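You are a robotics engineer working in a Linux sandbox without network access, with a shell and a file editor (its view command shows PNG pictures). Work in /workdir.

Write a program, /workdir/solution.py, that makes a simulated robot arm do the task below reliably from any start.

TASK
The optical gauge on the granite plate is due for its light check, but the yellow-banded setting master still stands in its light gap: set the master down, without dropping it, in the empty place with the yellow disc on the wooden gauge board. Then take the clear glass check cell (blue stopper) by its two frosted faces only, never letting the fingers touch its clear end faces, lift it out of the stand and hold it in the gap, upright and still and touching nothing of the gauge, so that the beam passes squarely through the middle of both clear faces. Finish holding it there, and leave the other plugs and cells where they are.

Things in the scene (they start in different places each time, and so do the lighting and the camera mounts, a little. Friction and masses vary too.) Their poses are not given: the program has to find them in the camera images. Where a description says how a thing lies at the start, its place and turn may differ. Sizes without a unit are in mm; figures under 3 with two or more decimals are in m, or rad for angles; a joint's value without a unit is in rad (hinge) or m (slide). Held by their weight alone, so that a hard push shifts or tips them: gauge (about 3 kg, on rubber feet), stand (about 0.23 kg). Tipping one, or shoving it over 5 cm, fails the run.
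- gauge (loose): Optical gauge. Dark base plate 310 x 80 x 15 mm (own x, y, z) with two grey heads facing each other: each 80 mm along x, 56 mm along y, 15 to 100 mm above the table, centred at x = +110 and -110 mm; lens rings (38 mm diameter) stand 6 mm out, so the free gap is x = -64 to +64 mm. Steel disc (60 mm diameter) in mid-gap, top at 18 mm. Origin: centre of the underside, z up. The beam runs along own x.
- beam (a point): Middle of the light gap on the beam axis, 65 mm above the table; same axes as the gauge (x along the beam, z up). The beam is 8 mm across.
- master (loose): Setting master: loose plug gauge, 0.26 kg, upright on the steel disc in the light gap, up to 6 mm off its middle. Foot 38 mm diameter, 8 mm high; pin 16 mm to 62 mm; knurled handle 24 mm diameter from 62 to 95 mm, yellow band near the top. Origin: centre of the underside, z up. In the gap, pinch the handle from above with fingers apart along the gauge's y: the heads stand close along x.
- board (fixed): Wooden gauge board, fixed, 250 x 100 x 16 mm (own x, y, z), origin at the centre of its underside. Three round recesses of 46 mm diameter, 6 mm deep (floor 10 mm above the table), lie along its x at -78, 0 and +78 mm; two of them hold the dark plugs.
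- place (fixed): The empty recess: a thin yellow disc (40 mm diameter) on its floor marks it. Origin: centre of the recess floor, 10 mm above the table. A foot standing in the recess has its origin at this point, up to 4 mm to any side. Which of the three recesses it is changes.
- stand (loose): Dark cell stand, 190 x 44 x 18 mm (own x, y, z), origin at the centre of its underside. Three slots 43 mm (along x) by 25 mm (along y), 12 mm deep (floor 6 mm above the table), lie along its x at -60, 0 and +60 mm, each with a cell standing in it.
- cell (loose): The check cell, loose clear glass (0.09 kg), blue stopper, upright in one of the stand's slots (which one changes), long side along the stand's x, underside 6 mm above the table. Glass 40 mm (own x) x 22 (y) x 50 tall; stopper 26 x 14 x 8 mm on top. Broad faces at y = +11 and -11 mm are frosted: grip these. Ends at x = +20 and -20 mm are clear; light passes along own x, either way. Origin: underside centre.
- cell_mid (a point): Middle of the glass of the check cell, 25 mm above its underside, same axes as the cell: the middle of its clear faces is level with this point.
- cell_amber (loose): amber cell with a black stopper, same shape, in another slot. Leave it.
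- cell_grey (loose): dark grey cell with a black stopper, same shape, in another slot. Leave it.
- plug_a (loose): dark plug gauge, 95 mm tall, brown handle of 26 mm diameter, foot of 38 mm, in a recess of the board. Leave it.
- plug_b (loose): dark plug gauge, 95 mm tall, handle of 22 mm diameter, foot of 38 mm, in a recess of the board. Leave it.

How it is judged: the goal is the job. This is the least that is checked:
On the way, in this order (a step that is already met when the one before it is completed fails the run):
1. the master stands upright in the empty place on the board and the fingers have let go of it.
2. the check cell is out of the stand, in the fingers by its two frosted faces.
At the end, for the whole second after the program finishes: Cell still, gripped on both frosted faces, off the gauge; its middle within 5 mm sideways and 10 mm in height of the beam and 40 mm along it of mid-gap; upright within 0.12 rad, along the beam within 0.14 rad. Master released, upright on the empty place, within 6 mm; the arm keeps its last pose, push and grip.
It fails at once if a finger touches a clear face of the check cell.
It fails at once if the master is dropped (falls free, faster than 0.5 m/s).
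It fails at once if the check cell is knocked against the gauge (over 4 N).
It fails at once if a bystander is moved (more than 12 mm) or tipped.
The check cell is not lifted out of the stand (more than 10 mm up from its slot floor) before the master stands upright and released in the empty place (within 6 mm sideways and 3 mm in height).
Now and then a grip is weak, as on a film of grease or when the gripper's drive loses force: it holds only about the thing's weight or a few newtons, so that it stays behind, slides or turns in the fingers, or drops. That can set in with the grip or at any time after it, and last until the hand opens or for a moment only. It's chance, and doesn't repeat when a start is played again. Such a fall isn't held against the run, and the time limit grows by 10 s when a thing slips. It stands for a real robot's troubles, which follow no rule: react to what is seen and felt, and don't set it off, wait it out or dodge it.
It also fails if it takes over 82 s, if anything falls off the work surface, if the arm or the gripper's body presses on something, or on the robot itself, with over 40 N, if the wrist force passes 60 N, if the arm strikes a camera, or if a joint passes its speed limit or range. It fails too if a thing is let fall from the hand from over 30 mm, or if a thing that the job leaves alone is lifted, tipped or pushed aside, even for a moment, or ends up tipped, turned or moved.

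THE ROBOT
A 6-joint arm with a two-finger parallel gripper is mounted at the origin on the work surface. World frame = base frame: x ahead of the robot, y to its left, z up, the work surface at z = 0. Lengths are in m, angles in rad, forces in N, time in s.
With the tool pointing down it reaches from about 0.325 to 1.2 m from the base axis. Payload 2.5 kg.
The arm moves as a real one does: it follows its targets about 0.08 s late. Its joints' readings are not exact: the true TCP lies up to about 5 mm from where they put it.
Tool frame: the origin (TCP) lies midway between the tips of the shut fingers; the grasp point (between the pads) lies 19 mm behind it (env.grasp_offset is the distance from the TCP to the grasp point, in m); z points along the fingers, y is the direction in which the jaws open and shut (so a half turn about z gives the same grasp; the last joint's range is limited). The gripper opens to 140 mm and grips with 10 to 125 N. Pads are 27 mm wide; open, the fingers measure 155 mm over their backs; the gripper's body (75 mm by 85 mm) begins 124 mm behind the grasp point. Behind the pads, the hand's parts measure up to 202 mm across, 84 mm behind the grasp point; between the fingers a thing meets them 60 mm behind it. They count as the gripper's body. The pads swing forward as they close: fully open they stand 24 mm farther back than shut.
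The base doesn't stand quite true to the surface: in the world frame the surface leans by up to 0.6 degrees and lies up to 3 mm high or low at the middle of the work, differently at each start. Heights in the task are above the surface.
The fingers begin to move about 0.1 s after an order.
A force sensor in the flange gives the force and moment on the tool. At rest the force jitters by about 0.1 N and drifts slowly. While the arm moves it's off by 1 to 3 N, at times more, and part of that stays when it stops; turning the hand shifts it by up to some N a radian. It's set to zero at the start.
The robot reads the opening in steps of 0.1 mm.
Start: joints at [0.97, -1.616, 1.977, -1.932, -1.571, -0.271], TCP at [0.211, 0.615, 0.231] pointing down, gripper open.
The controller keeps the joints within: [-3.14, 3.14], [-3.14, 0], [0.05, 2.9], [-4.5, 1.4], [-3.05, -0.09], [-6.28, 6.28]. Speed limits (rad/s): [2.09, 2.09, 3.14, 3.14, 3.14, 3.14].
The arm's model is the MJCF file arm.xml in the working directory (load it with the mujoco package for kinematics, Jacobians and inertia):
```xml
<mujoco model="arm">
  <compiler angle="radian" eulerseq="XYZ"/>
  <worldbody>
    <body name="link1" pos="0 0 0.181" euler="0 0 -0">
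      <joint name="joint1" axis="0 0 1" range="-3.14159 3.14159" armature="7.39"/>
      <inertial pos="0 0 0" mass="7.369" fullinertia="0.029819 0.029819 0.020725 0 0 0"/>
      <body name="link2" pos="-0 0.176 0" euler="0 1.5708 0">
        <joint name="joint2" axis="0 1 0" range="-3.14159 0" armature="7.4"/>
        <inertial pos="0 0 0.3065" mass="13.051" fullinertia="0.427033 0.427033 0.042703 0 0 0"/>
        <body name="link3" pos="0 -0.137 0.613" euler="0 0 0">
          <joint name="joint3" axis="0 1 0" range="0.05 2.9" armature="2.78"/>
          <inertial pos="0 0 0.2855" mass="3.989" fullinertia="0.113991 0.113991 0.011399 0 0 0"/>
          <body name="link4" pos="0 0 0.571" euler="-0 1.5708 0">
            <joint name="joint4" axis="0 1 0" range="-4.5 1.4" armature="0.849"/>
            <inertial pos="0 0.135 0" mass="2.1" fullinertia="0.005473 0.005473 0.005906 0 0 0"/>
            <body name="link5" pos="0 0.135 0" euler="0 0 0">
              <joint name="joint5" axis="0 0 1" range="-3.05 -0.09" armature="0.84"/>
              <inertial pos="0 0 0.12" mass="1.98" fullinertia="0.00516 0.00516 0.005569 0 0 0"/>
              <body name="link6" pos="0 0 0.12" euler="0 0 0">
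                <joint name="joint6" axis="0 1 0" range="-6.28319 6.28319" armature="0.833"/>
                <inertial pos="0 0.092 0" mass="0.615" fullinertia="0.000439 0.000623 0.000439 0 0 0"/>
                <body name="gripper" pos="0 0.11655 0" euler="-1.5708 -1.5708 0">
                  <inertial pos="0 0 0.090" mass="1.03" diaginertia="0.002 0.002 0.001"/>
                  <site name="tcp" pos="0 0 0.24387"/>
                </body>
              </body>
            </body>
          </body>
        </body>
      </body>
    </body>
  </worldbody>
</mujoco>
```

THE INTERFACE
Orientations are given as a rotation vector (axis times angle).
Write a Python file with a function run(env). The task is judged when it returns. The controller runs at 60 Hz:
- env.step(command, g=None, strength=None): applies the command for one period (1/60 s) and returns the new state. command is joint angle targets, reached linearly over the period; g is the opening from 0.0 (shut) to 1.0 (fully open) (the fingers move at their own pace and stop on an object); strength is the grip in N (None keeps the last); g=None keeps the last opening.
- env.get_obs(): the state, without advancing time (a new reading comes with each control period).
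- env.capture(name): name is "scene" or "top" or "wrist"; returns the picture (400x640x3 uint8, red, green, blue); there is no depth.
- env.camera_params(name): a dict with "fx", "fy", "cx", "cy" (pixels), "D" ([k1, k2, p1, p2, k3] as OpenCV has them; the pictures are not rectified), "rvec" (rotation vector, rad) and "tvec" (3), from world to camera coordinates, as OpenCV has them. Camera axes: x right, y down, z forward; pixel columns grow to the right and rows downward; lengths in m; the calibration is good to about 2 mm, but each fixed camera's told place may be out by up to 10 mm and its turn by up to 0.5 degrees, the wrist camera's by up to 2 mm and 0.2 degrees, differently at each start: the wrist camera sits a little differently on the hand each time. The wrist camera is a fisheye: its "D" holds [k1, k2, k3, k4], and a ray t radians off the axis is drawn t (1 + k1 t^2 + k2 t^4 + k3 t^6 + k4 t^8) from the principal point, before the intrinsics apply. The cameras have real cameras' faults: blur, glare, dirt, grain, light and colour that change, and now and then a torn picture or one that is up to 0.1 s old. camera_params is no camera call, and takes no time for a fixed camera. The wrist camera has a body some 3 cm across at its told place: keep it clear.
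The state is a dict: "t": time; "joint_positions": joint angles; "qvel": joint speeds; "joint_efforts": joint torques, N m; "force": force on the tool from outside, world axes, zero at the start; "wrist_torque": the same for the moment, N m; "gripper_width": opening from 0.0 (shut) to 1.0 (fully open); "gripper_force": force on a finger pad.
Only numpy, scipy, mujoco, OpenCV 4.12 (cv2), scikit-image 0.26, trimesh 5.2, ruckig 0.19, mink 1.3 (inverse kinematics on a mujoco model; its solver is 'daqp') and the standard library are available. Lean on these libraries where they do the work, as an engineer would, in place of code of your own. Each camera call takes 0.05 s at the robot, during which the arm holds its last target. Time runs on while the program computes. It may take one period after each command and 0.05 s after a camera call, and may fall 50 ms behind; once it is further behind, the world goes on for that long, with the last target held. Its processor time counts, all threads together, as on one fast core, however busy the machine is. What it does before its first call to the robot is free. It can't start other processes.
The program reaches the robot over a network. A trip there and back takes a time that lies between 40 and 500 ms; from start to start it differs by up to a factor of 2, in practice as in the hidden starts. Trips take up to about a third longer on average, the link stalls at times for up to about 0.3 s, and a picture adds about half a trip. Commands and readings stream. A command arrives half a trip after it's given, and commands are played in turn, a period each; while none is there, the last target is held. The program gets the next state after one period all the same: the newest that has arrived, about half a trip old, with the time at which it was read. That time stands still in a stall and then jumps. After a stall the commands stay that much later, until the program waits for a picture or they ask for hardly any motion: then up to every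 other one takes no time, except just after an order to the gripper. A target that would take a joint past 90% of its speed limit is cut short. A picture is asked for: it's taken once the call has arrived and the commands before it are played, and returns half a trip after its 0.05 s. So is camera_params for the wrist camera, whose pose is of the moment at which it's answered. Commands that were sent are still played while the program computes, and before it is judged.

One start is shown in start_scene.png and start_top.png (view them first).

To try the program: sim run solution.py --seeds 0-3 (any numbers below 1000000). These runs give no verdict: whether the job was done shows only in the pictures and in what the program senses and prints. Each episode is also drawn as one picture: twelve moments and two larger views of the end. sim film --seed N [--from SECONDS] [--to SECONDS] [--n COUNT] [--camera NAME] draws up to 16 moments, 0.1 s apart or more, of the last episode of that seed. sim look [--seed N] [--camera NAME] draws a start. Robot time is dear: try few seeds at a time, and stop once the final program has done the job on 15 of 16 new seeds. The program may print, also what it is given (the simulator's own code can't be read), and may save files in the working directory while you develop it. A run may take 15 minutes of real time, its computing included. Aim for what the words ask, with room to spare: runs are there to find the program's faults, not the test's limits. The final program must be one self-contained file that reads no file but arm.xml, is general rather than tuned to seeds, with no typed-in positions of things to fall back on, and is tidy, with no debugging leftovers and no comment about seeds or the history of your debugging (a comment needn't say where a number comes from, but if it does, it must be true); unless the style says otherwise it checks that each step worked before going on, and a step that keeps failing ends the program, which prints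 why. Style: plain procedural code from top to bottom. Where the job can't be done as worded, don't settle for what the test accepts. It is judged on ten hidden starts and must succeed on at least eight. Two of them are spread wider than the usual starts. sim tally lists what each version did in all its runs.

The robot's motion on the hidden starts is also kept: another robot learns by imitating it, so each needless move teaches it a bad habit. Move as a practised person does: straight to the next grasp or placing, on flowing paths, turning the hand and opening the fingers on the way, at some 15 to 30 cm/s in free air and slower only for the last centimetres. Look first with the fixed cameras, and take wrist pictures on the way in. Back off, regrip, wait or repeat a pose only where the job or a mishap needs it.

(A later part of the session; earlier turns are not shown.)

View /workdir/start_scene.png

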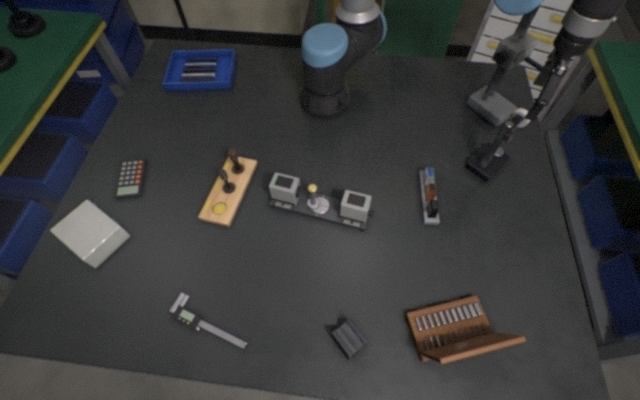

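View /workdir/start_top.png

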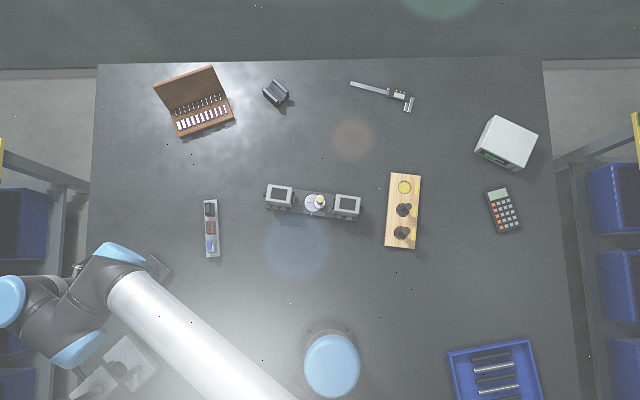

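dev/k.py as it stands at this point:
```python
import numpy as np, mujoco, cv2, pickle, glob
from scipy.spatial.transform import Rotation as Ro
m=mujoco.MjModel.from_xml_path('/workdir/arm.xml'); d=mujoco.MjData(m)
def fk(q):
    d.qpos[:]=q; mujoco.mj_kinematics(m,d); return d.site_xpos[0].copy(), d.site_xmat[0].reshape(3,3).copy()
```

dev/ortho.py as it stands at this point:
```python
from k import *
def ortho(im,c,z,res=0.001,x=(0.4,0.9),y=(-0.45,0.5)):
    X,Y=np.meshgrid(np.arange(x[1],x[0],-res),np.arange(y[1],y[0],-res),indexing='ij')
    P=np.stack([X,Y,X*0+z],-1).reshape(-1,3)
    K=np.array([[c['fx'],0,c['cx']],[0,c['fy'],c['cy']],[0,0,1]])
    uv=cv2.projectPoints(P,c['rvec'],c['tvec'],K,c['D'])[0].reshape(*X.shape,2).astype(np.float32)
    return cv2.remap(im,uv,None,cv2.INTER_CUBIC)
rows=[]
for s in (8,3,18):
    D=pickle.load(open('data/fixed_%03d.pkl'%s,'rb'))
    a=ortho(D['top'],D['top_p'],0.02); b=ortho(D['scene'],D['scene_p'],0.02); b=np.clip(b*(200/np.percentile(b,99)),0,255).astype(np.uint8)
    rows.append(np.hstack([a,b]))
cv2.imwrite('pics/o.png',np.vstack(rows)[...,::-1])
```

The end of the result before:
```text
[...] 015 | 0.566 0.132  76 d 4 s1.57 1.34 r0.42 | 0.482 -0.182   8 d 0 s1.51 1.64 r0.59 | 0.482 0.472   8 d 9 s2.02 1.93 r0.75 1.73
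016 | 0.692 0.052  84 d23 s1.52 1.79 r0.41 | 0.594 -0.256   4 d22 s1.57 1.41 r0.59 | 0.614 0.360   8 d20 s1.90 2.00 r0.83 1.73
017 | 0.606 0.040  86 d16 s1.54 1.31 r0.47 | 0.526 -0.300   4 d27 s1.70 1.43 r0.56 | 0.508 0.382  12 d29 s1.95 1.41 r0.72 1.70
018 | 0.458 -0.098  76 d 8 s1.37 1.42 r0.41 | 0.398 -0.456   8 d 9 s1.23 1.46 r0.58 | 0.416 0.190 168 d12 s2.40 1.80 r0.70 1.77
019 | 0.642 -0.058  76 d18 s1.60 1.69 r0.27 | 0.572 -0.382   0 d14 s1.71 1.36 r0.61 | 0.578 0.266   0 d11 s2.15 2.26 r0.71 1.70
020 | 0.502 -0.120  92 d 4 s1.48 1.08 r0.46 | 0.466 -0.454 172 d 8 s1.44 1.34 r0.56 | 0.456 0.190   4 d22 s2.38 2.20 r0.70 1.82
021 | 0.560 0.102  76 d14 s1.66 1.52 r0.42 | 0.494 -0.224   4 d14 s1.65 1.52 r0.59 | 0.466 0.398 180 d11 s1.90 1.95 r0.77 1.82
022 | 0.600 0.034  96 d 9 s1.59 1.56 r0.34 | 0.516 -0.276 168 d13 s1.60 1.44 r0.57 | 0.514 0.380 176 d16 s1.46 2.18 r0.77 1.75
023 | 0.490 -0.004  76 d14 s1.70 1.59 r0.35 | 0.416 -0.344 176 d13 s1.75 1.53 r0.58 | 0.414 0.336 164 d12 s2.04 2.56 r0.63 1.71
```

```bash
cd /workdir; cat > dev/motion.py <<'E'
import mujoco, mink, ruckig
MODEL=mujoco.MjModel.from_xml_path('arm.xml'); DATA=mujoco.MjData(MODEL)
DT=1/60
def fk(q):
    DATA.qpos[:]=q; mujoco.mj_kinematics(MODEL,DATA); return DATA.site_xpos[0].copy(), DATA.site_xmat[0].reshape(3,3).copy()
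def down(yaw):
    c,s=np.cos(yaw),np.sin(yaw); return np.array([[c,s,0],[s,-c,0],[0,0,-1]])
CONF=mink.Configuration(MODEL); TASK=mink.FrameTask('tcp','site',1.,1.)
def ik(p,yaw):
    TASK.set_target(mink.SE3.from_rotation_and_translation(mink.SO3.from_matrix(down(yaw)),p))
    for _ in range(2): CONF.integrate_inplace(mink.solve_ik(CONF,[TASK],1.,'daqp',1e-9,limits=[]),1.)
    return CONF.q
S={}
def line(env,p,yaw,g=None,v=0.25):
    p=np.array(p); p0,y0=S['p'],S['yaw']; T=max(1.875*np.linalg.norm(p-p0)/v*0.8,abs(yaw-y0)*1.2,0.5); n=int(T*60)
    for i in range(1,n+1):
        s=i/n; s=s**3*(10-15*s+6*s*s); o=env.step(ik(p0+s*(p-p0),y0+s*(yaw-y0)),g)
    for i in range(10): o=env.step(CONF.q)
    S['p'],S['yaw']=p,yaw
    return o
def run(env):
    d={}
    for n in ['scene','top']:
        d[n]=env.capture(n); d[n+'_p']=env.camera_params(n)
    d['wp']=env.camera_params('wrist'); q=env.get_obs()['joint_positions']; d['q0']=q; CONF.update(q)
    p,R=fk(q); S['p']=p; S['yaw']=np.arctan2(R[1,0],R[0,0])
    V=[mkview(d[n],d[n+'_p']) for n in ('top','scene')]
    G,B,T=[best([fn(v) for v in V])[0].mean(0) for fn in (gauge_scores,board_scores,stand_scores)]
    d['coarse']=(G,B,T); d['w']=[]
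    def snap(name):
        im=env.capture('wrist'); o=env.get_obs(); d['w'].append((name,im,o,env.camera_params('wrist')))
    line(env,[*S['p'][:2],0.3],S['yaw'],0.45)
    line(env,[*G[:2],0.16],G[2],0.45); snap('gauge')
    line(env,[*B[:2],0.19],G[2],0.17); snap('board')
    y=(T[2]+np.pi/2)%np.pi-np.pi/2
    line(env,[*T[:2],0.12],y,0.45); snap('stand')
    pickle.dump(d,open('data/hover_%08d.pkl'%(abs(d['top_p']['tvec'][0])*1e9%1e8),'wb'))
E
(sed '/^if __name__/,$d' dev/coarse.py; cat dev/motion.py) > dev/hover.py; sim run dev/hover.py --seeds 0-2
cat > dev/b.py <<'E'
from k import *
np.set_printoptions(precision=5,suppress=True)
rows=[]
for f in sorted(glob.glob('data/hover*')):
    D=pickle.load(open(f,'rb'))
    for name,im,o,c in D['w']:
        p,R=fk(o['joint_positions']);Rc=Ro.from_rotvec(c['rvec']).as_matrix(); C=-Rc.T@c['tvec']; print(R.T@(C-p),Ro.from_matrix(R.T@Rc.T).as_rotvec(),o['force'],o['gripper_width'])
    rows.append(np.hstack([cv2.resize(w[1][90:310,210:430],None,fx=3,fy=3,interpolation=cv2.INTER_CUBIC) for w in D['w']]))
cv2.imwrite('pics/o.png',np.vstack(rows)[...,::-1])
E
python dev/b.py
```

View /workdir/pics/o.png

```text
seed 0: ran (15.21 s, 1.68 s of it while the program computed)
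  peaks (forces smoothed over 0.04 s; joint_speed as a share of its limit): {'wrist_N': 2.41, 'joint_speed': 0.46}
seed 1: ran (16.47 s, 1.84 s of it while the program computed)
  peaks (forces smoothed over 0.04 s; joint_speed as a share of its limit): {'wrist_N': 2.63, 'joint_speed': 0.41}
seed 2: ran (15.42 s, 1.83 s of it while the program computed)
  peaks (forces smoothed over 0.04 s; joint_speed as a share of its limit): {'wrist_N': 4.72, 'joint_speed': 0.42}
seed 0 drawn, picture: /workdir/pics/film_29_0.png
seed 1 drawn, picture: /workdir/pics/film_29_1.png
seed 2 drawn, picture: /workdir/pics/film_29_2.png
3 run
[ 0.07099  0.00758 -0.22349] [-0.16767 -0.1683   1.56528] [-0.21291  0.24983  0.3771 ] 0.4502571428571428
[ 0.07099  0.00758 -0.22349] [-0.16766 -0.16832  1.56527] [ 0.00576 -0.0412   0.05036] 0.16975714285714283
[ 0.07098  0.00758 -0.22349] [-0.16763 -0.16831  1.56529] [-0.43886 -0.81726 -0.24871] 0.4502571428571428
[ 0.07099  0.00758 -0.22349] [-0.16767 -0.16829  1.56528] [-0.51705  0.72691 -0.08961] 0.4502571428571428
[ 0.07099  0.00758 -0.22348] [-0.16766 -0.16832  1.56528] [-0.3841   0.27581 -0.18788] 0.16975714285714283
[ 0.07099  0.00759 -0.22349] [-0.16763 -0.16831  1.5653 ] [ 3.67923 -4.81722  0.01213] 0.4502571428571428
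[ 0.07099  0.00758 -0.22348] [-0.16764 -0.16831  1.56529] [0.94204 1.80548 0.18719] 0.4502571428571428
[ 0.07099  0.00758 -0.22348] [-0.16765 -0.16831  1.56528] [1.74897 1.98194 0.05791] 0.16975714285714283
[ 0.07099  0.00758 -0.22349] [-0.16763 -0.1683   1.5653 ] [-3.55713 -0.30059  0.17397] 0.4502571428571428
```

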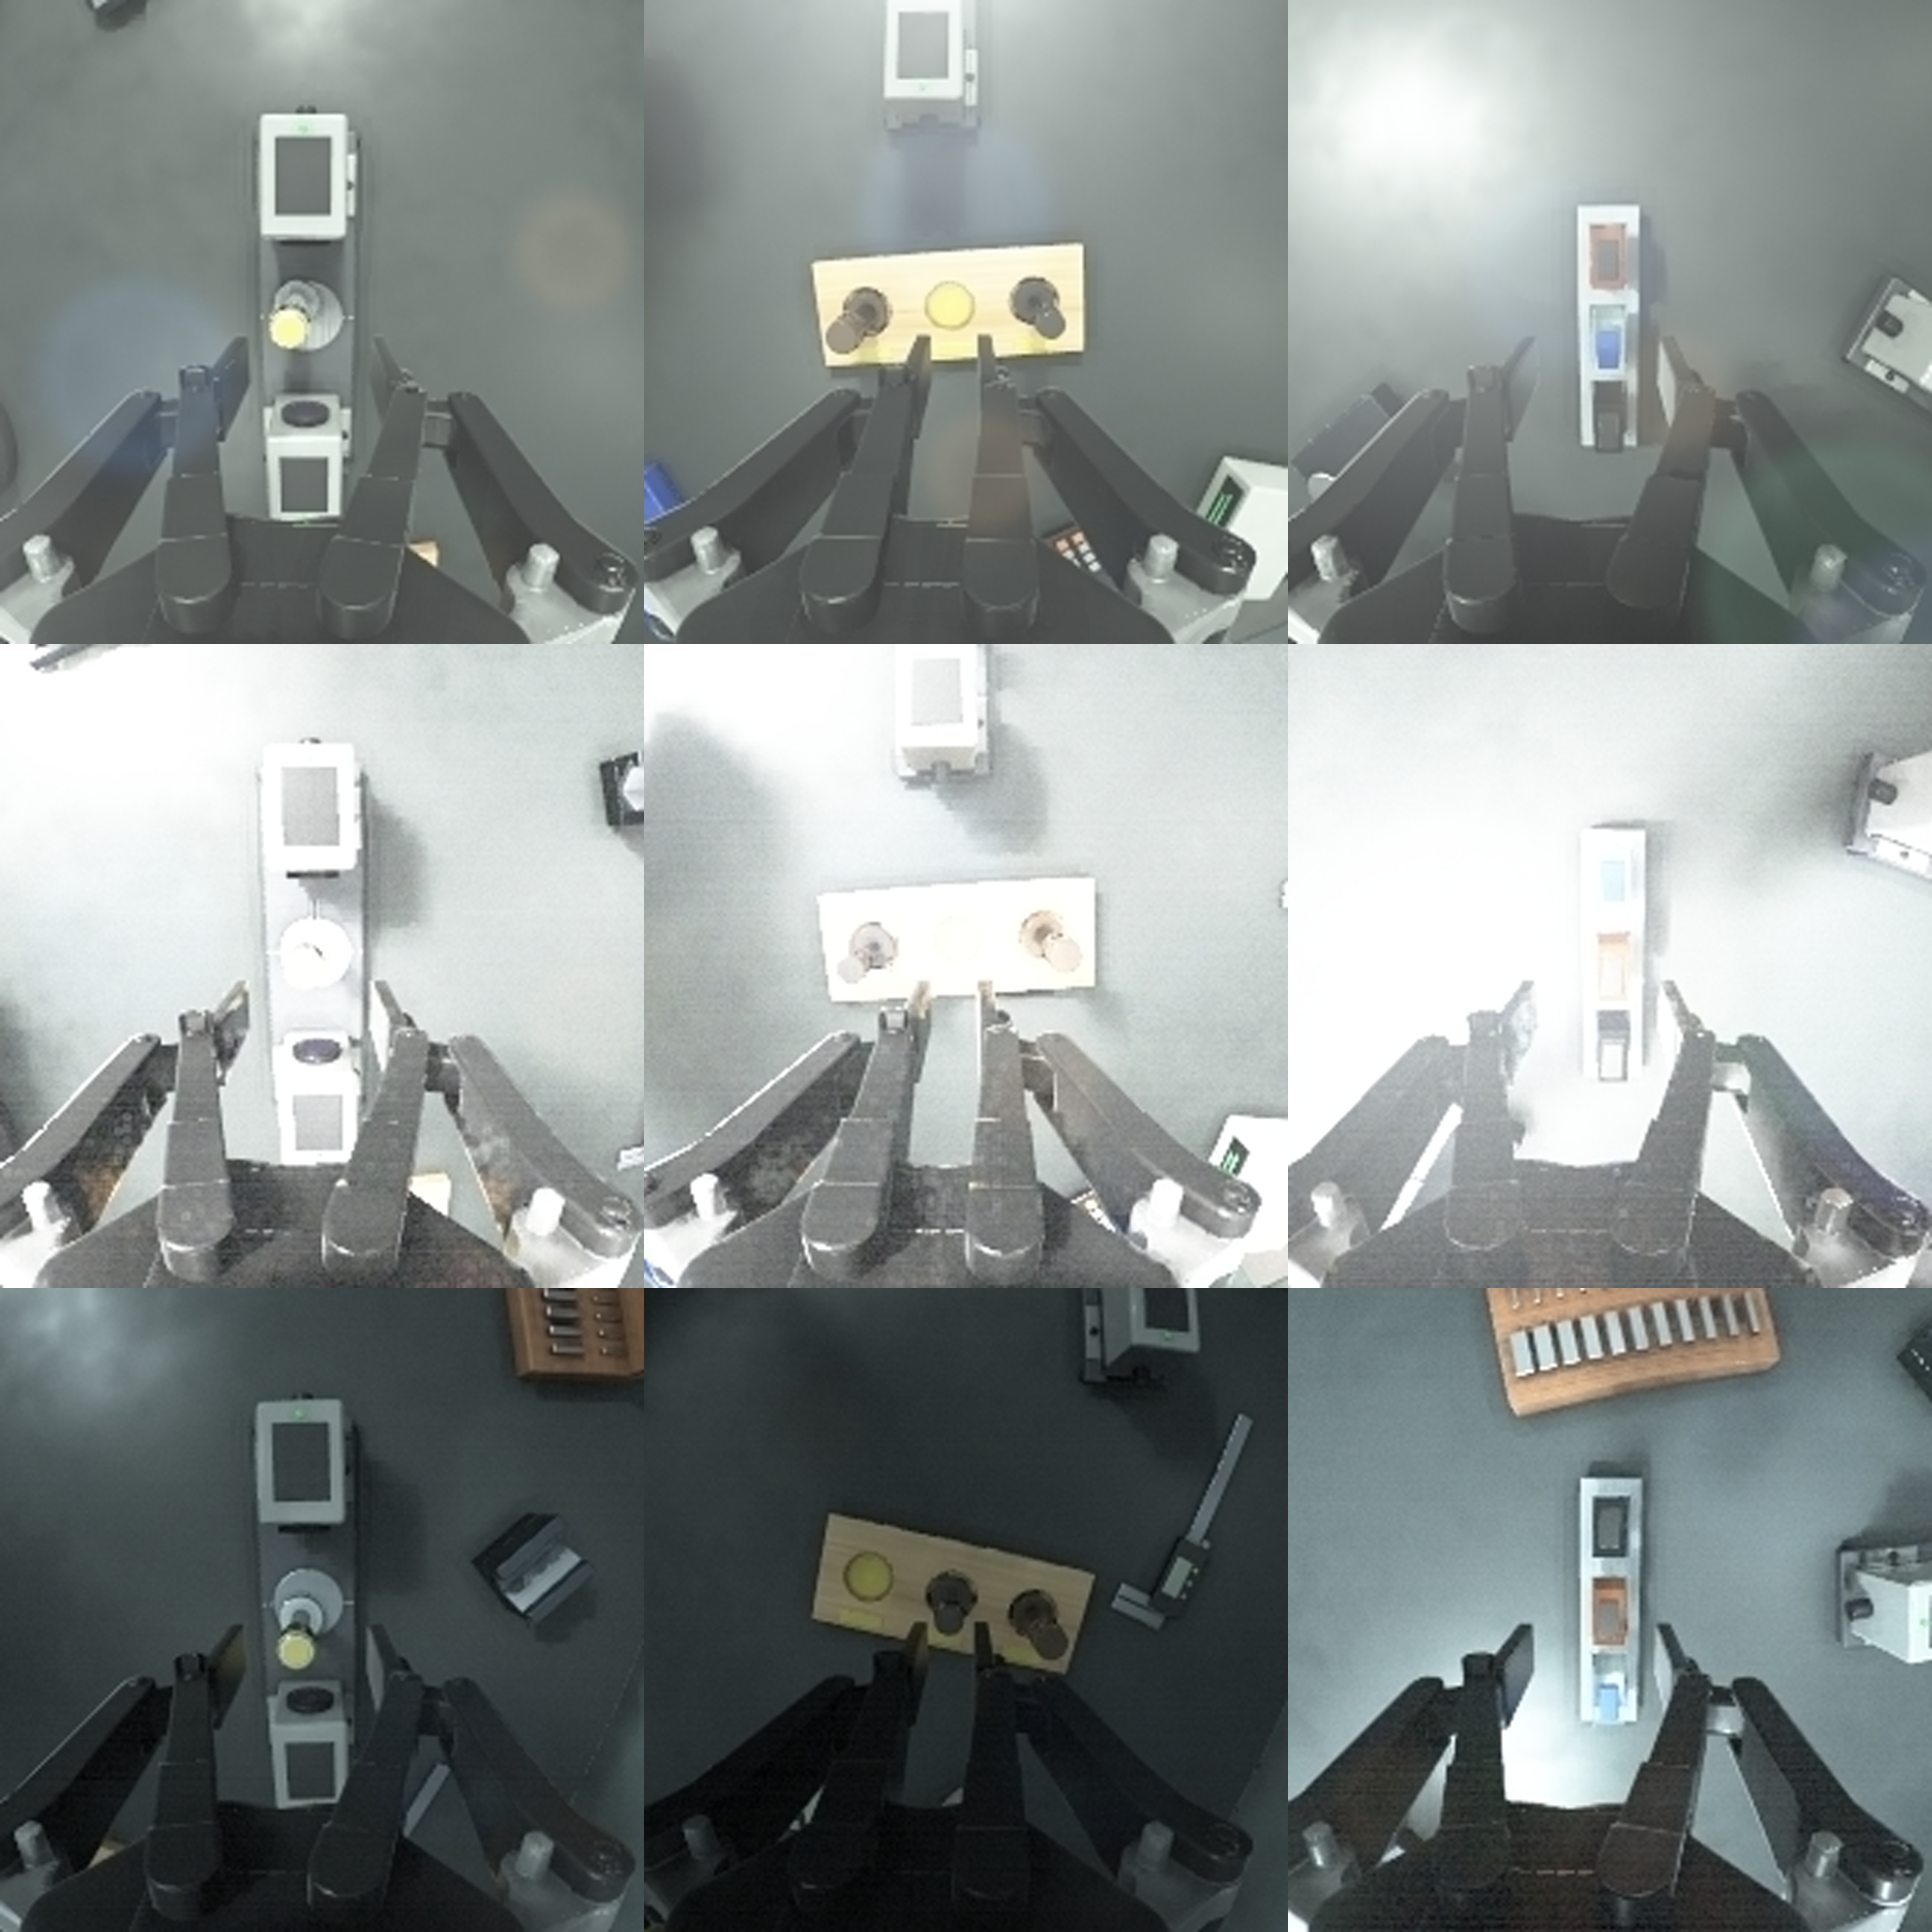

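```bash
cd /workdir; cat > dev/c.py <<'E'
from k import *
def proj(c,P):
    K=np.array([[c['fx'],0,c['cx']],[0,c['fy'],c['cy']],[0,0,1]])
    return cv2.fisheye.projectPoints(P.reshape(-1,1,3),c['rvec'],c['tvec'],K,c['D'])[0].reshape(*P.shape[:-1],2).astype(np.float32)
rows=[];r2=[]
for f in sorted(glob.glob('data/hover*')):
    D=pickle.load(open(f,'rb'))
    name,im,o,c=D['w'][0]; p,R=fk(o['joint_positions'])
    U,V=np.meshgrid(np.arange(-.18,.18,.00025),np.arange(-.05,.05,.00025))
    P=np.stack([p[0]+R[0,0]*U+R[0,1]*V,p[1]+R[1,0]*U+R[1,1]*V,U*0+.1],-1)
    rows.append(cv2.remap(im,proj(c,P),None,cv2.INTER_CUBIC))
    r=[]
    for k in (0,1):
        name,im,o,c=D['w'][k]; p,R=fk(o['joint_positions'])
        V,U=np.meshgrid(np.arange(-.06,.06,.000125),np.arange(.03,-.04,-.000125))
        P=p+U[...,None]*R[:,0]+V[...,None]*R[:,1]
        a=cv2.remap(im,proj(c,P),None,cv2.INTER_CUBIC); a=np.clip(a*(255/np.percentile(a,90)),0,255).astype(np.uint8)
        w=o['gripper_width']*.07
        for y in(-w,w):
            for x in (-.0135,.0135): cv2.circle(a,(int((y+.06)/.000125),int((.03-x)/.000125)),4,(255,0,0),-1)
        r.append(a)
    r2.append(np.hstack(r))
cv2.imwrite('pics/o.png',np.vstack(rows)[...,::-1]);cv2.imwrite('pics/o2.png',np.vstack(r2)[...,::-1])
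E
python dev/c.py
```

View /workdir/pics/o.png

View /workdir/pics/o2.png

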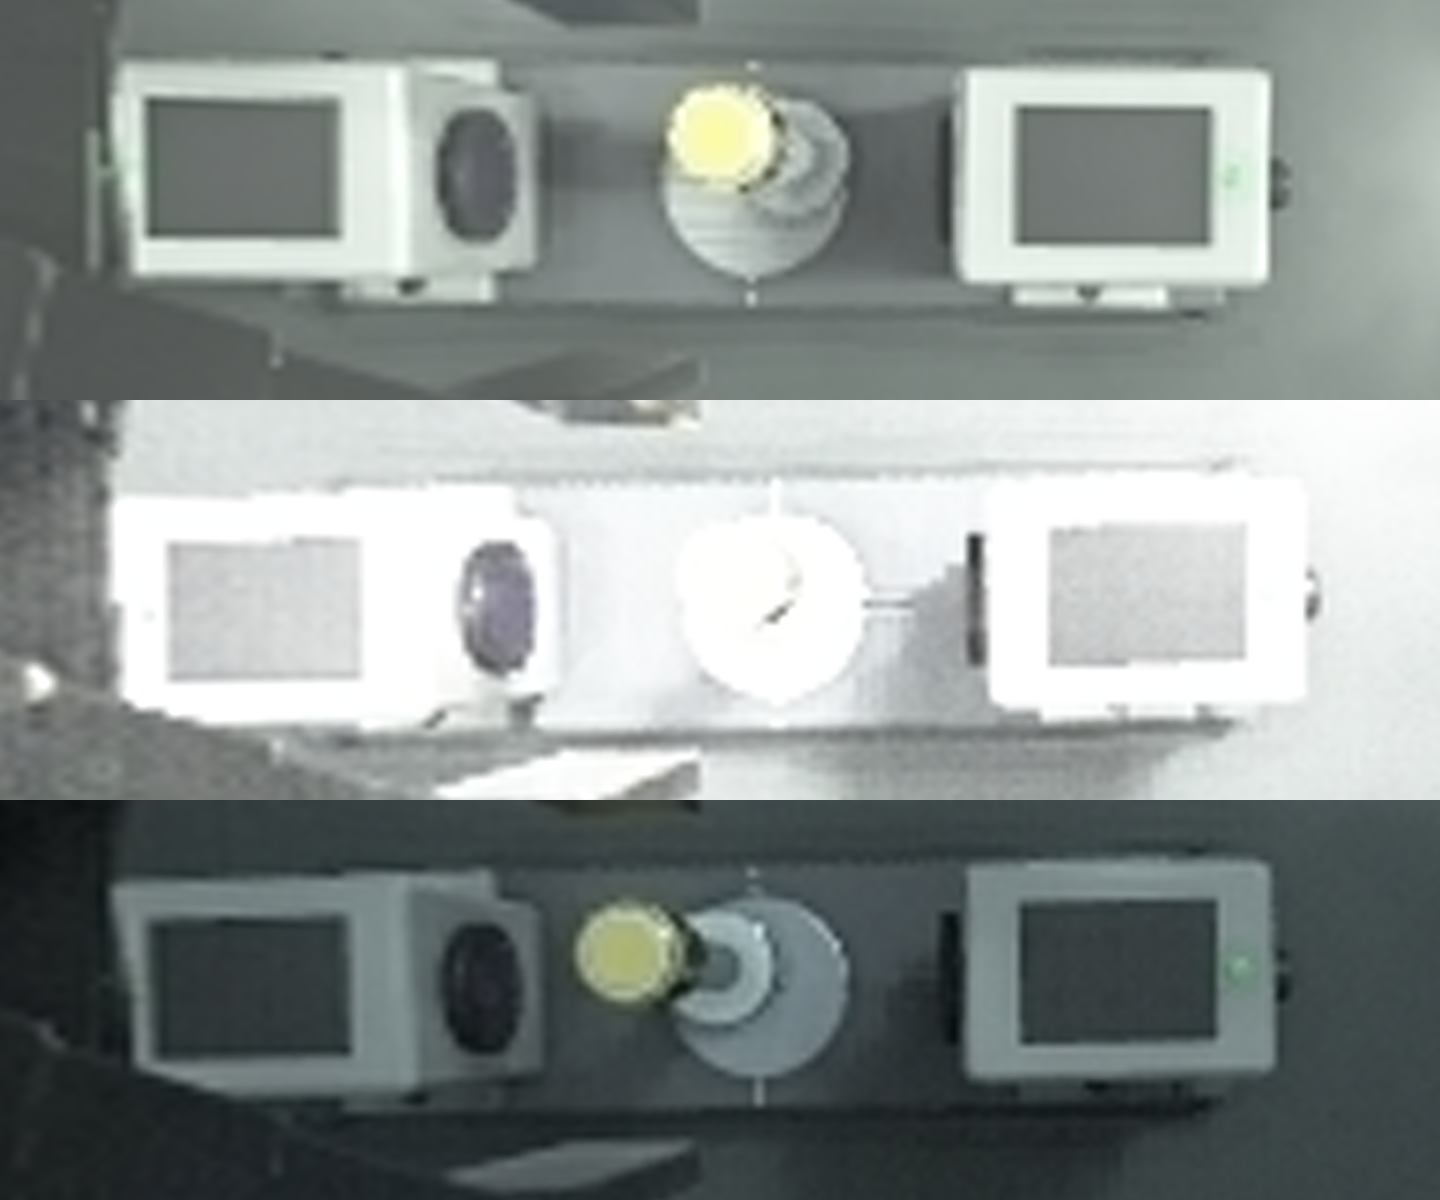

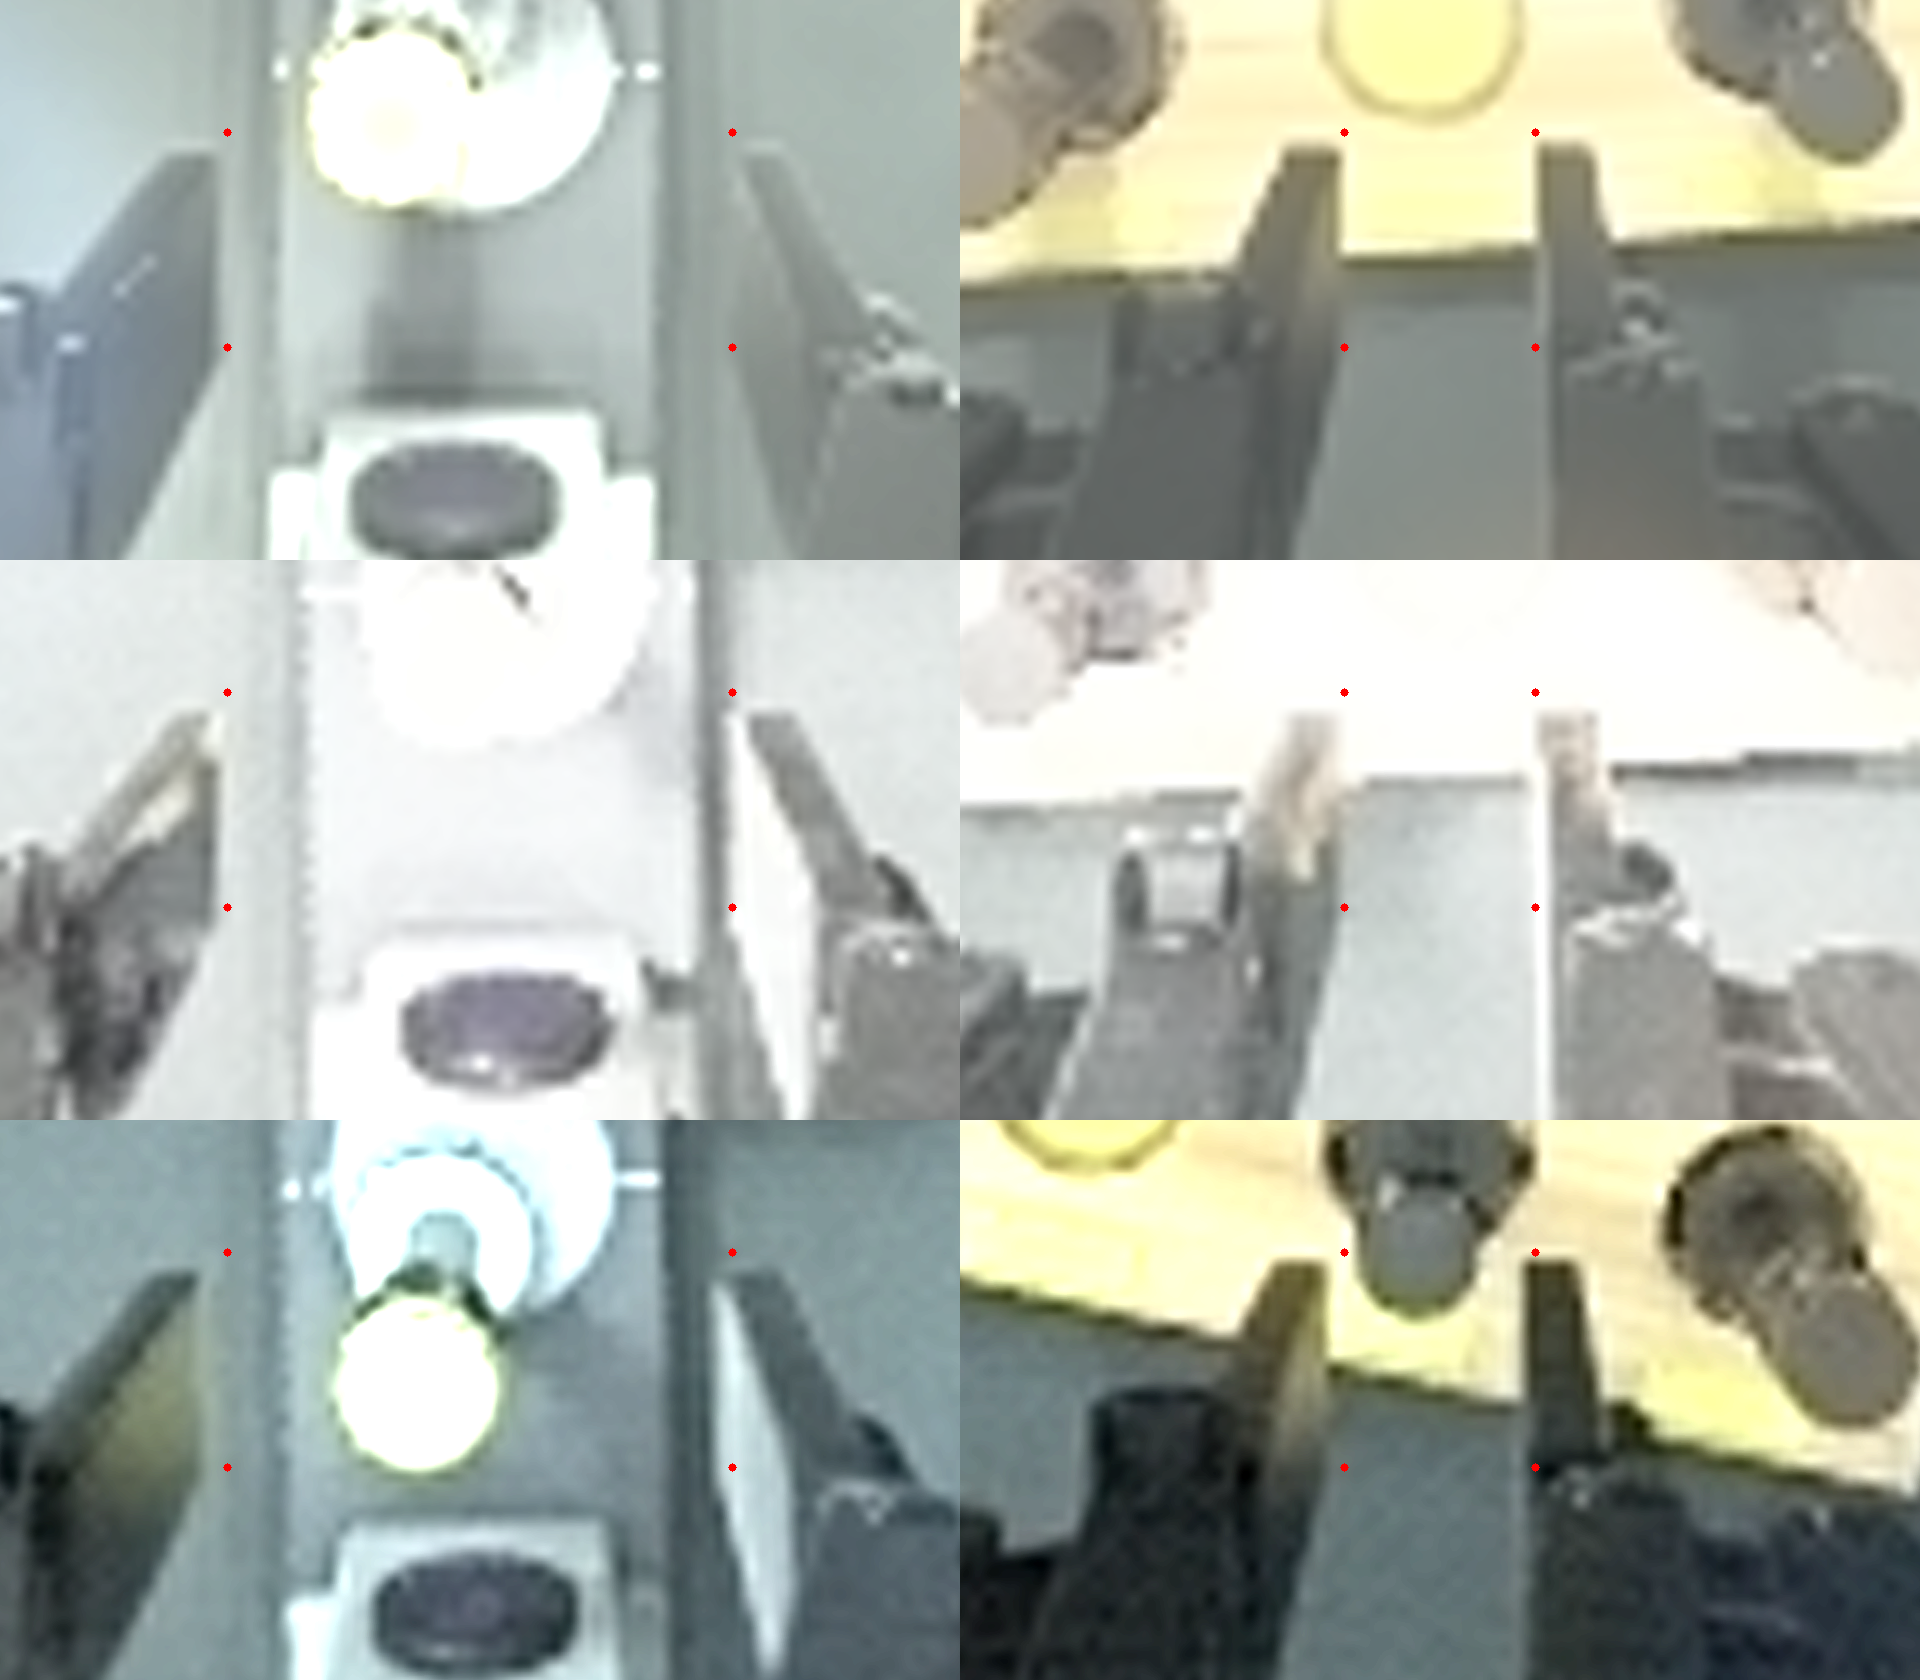

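```bash
cd /workdir; cat > dev/d.py <<'E'
from k import *
D=pickle.load(open('data/fixed_003.pkl','rb'))
a=cv2.resize(np.clip(D['scene'][0:200,440:640]*1.8,0,255).astype(np.uint8),None,fx=4,fy=4,interpolation=cv2.INTER_CUBIC)
b=cv2.resize(D['top'][200:400,0:200],None,fx=4,fy=4,interpolation=cv2.INTER_CUBIC)
c=D['scene_p'];K=np.array([[c['fx'],0,c['cx']],[0,c['fy'],c['cy']],[0,0,1]])
for x in np.arange(0,.5,.1):
  for y in np.arange(.4,.8,.1):
    u=cv2.projectPoints(np.array([[x,y,0.]]),c['rvec'],c['tvec'],K,c['D'])[0].ravel(); u=((u-[440,0])*4).astype(int)
    cv2.circle(a,tuple(u),2,(255,255,0),-1); cv2.putText(a,'%.1f,%.1f'%(x,y),tuple(u),0,.4,(255,255,0))
for z in np.arange(0,.35,.05):
    u=cv2.projectPoints(np.array([[.27,.55,z]]),c['rvec'],c['tvec'],K,c['D'])[0].ravel(); u=((u-[440,0])*4).astype(int); cv2.circle(a,tuple(u),3,(255,0,0),-1)
cv2.imwrite('pics/o.png',np.hstack([a,b])[...,::-1])
E
python dev/d.py; sim film --seed 0 --from 2 --to 5 --n 6 --camera scene
```

View /workdir/pics/o.png

```text
picture: /workdir/pics/part_0_0.png
```

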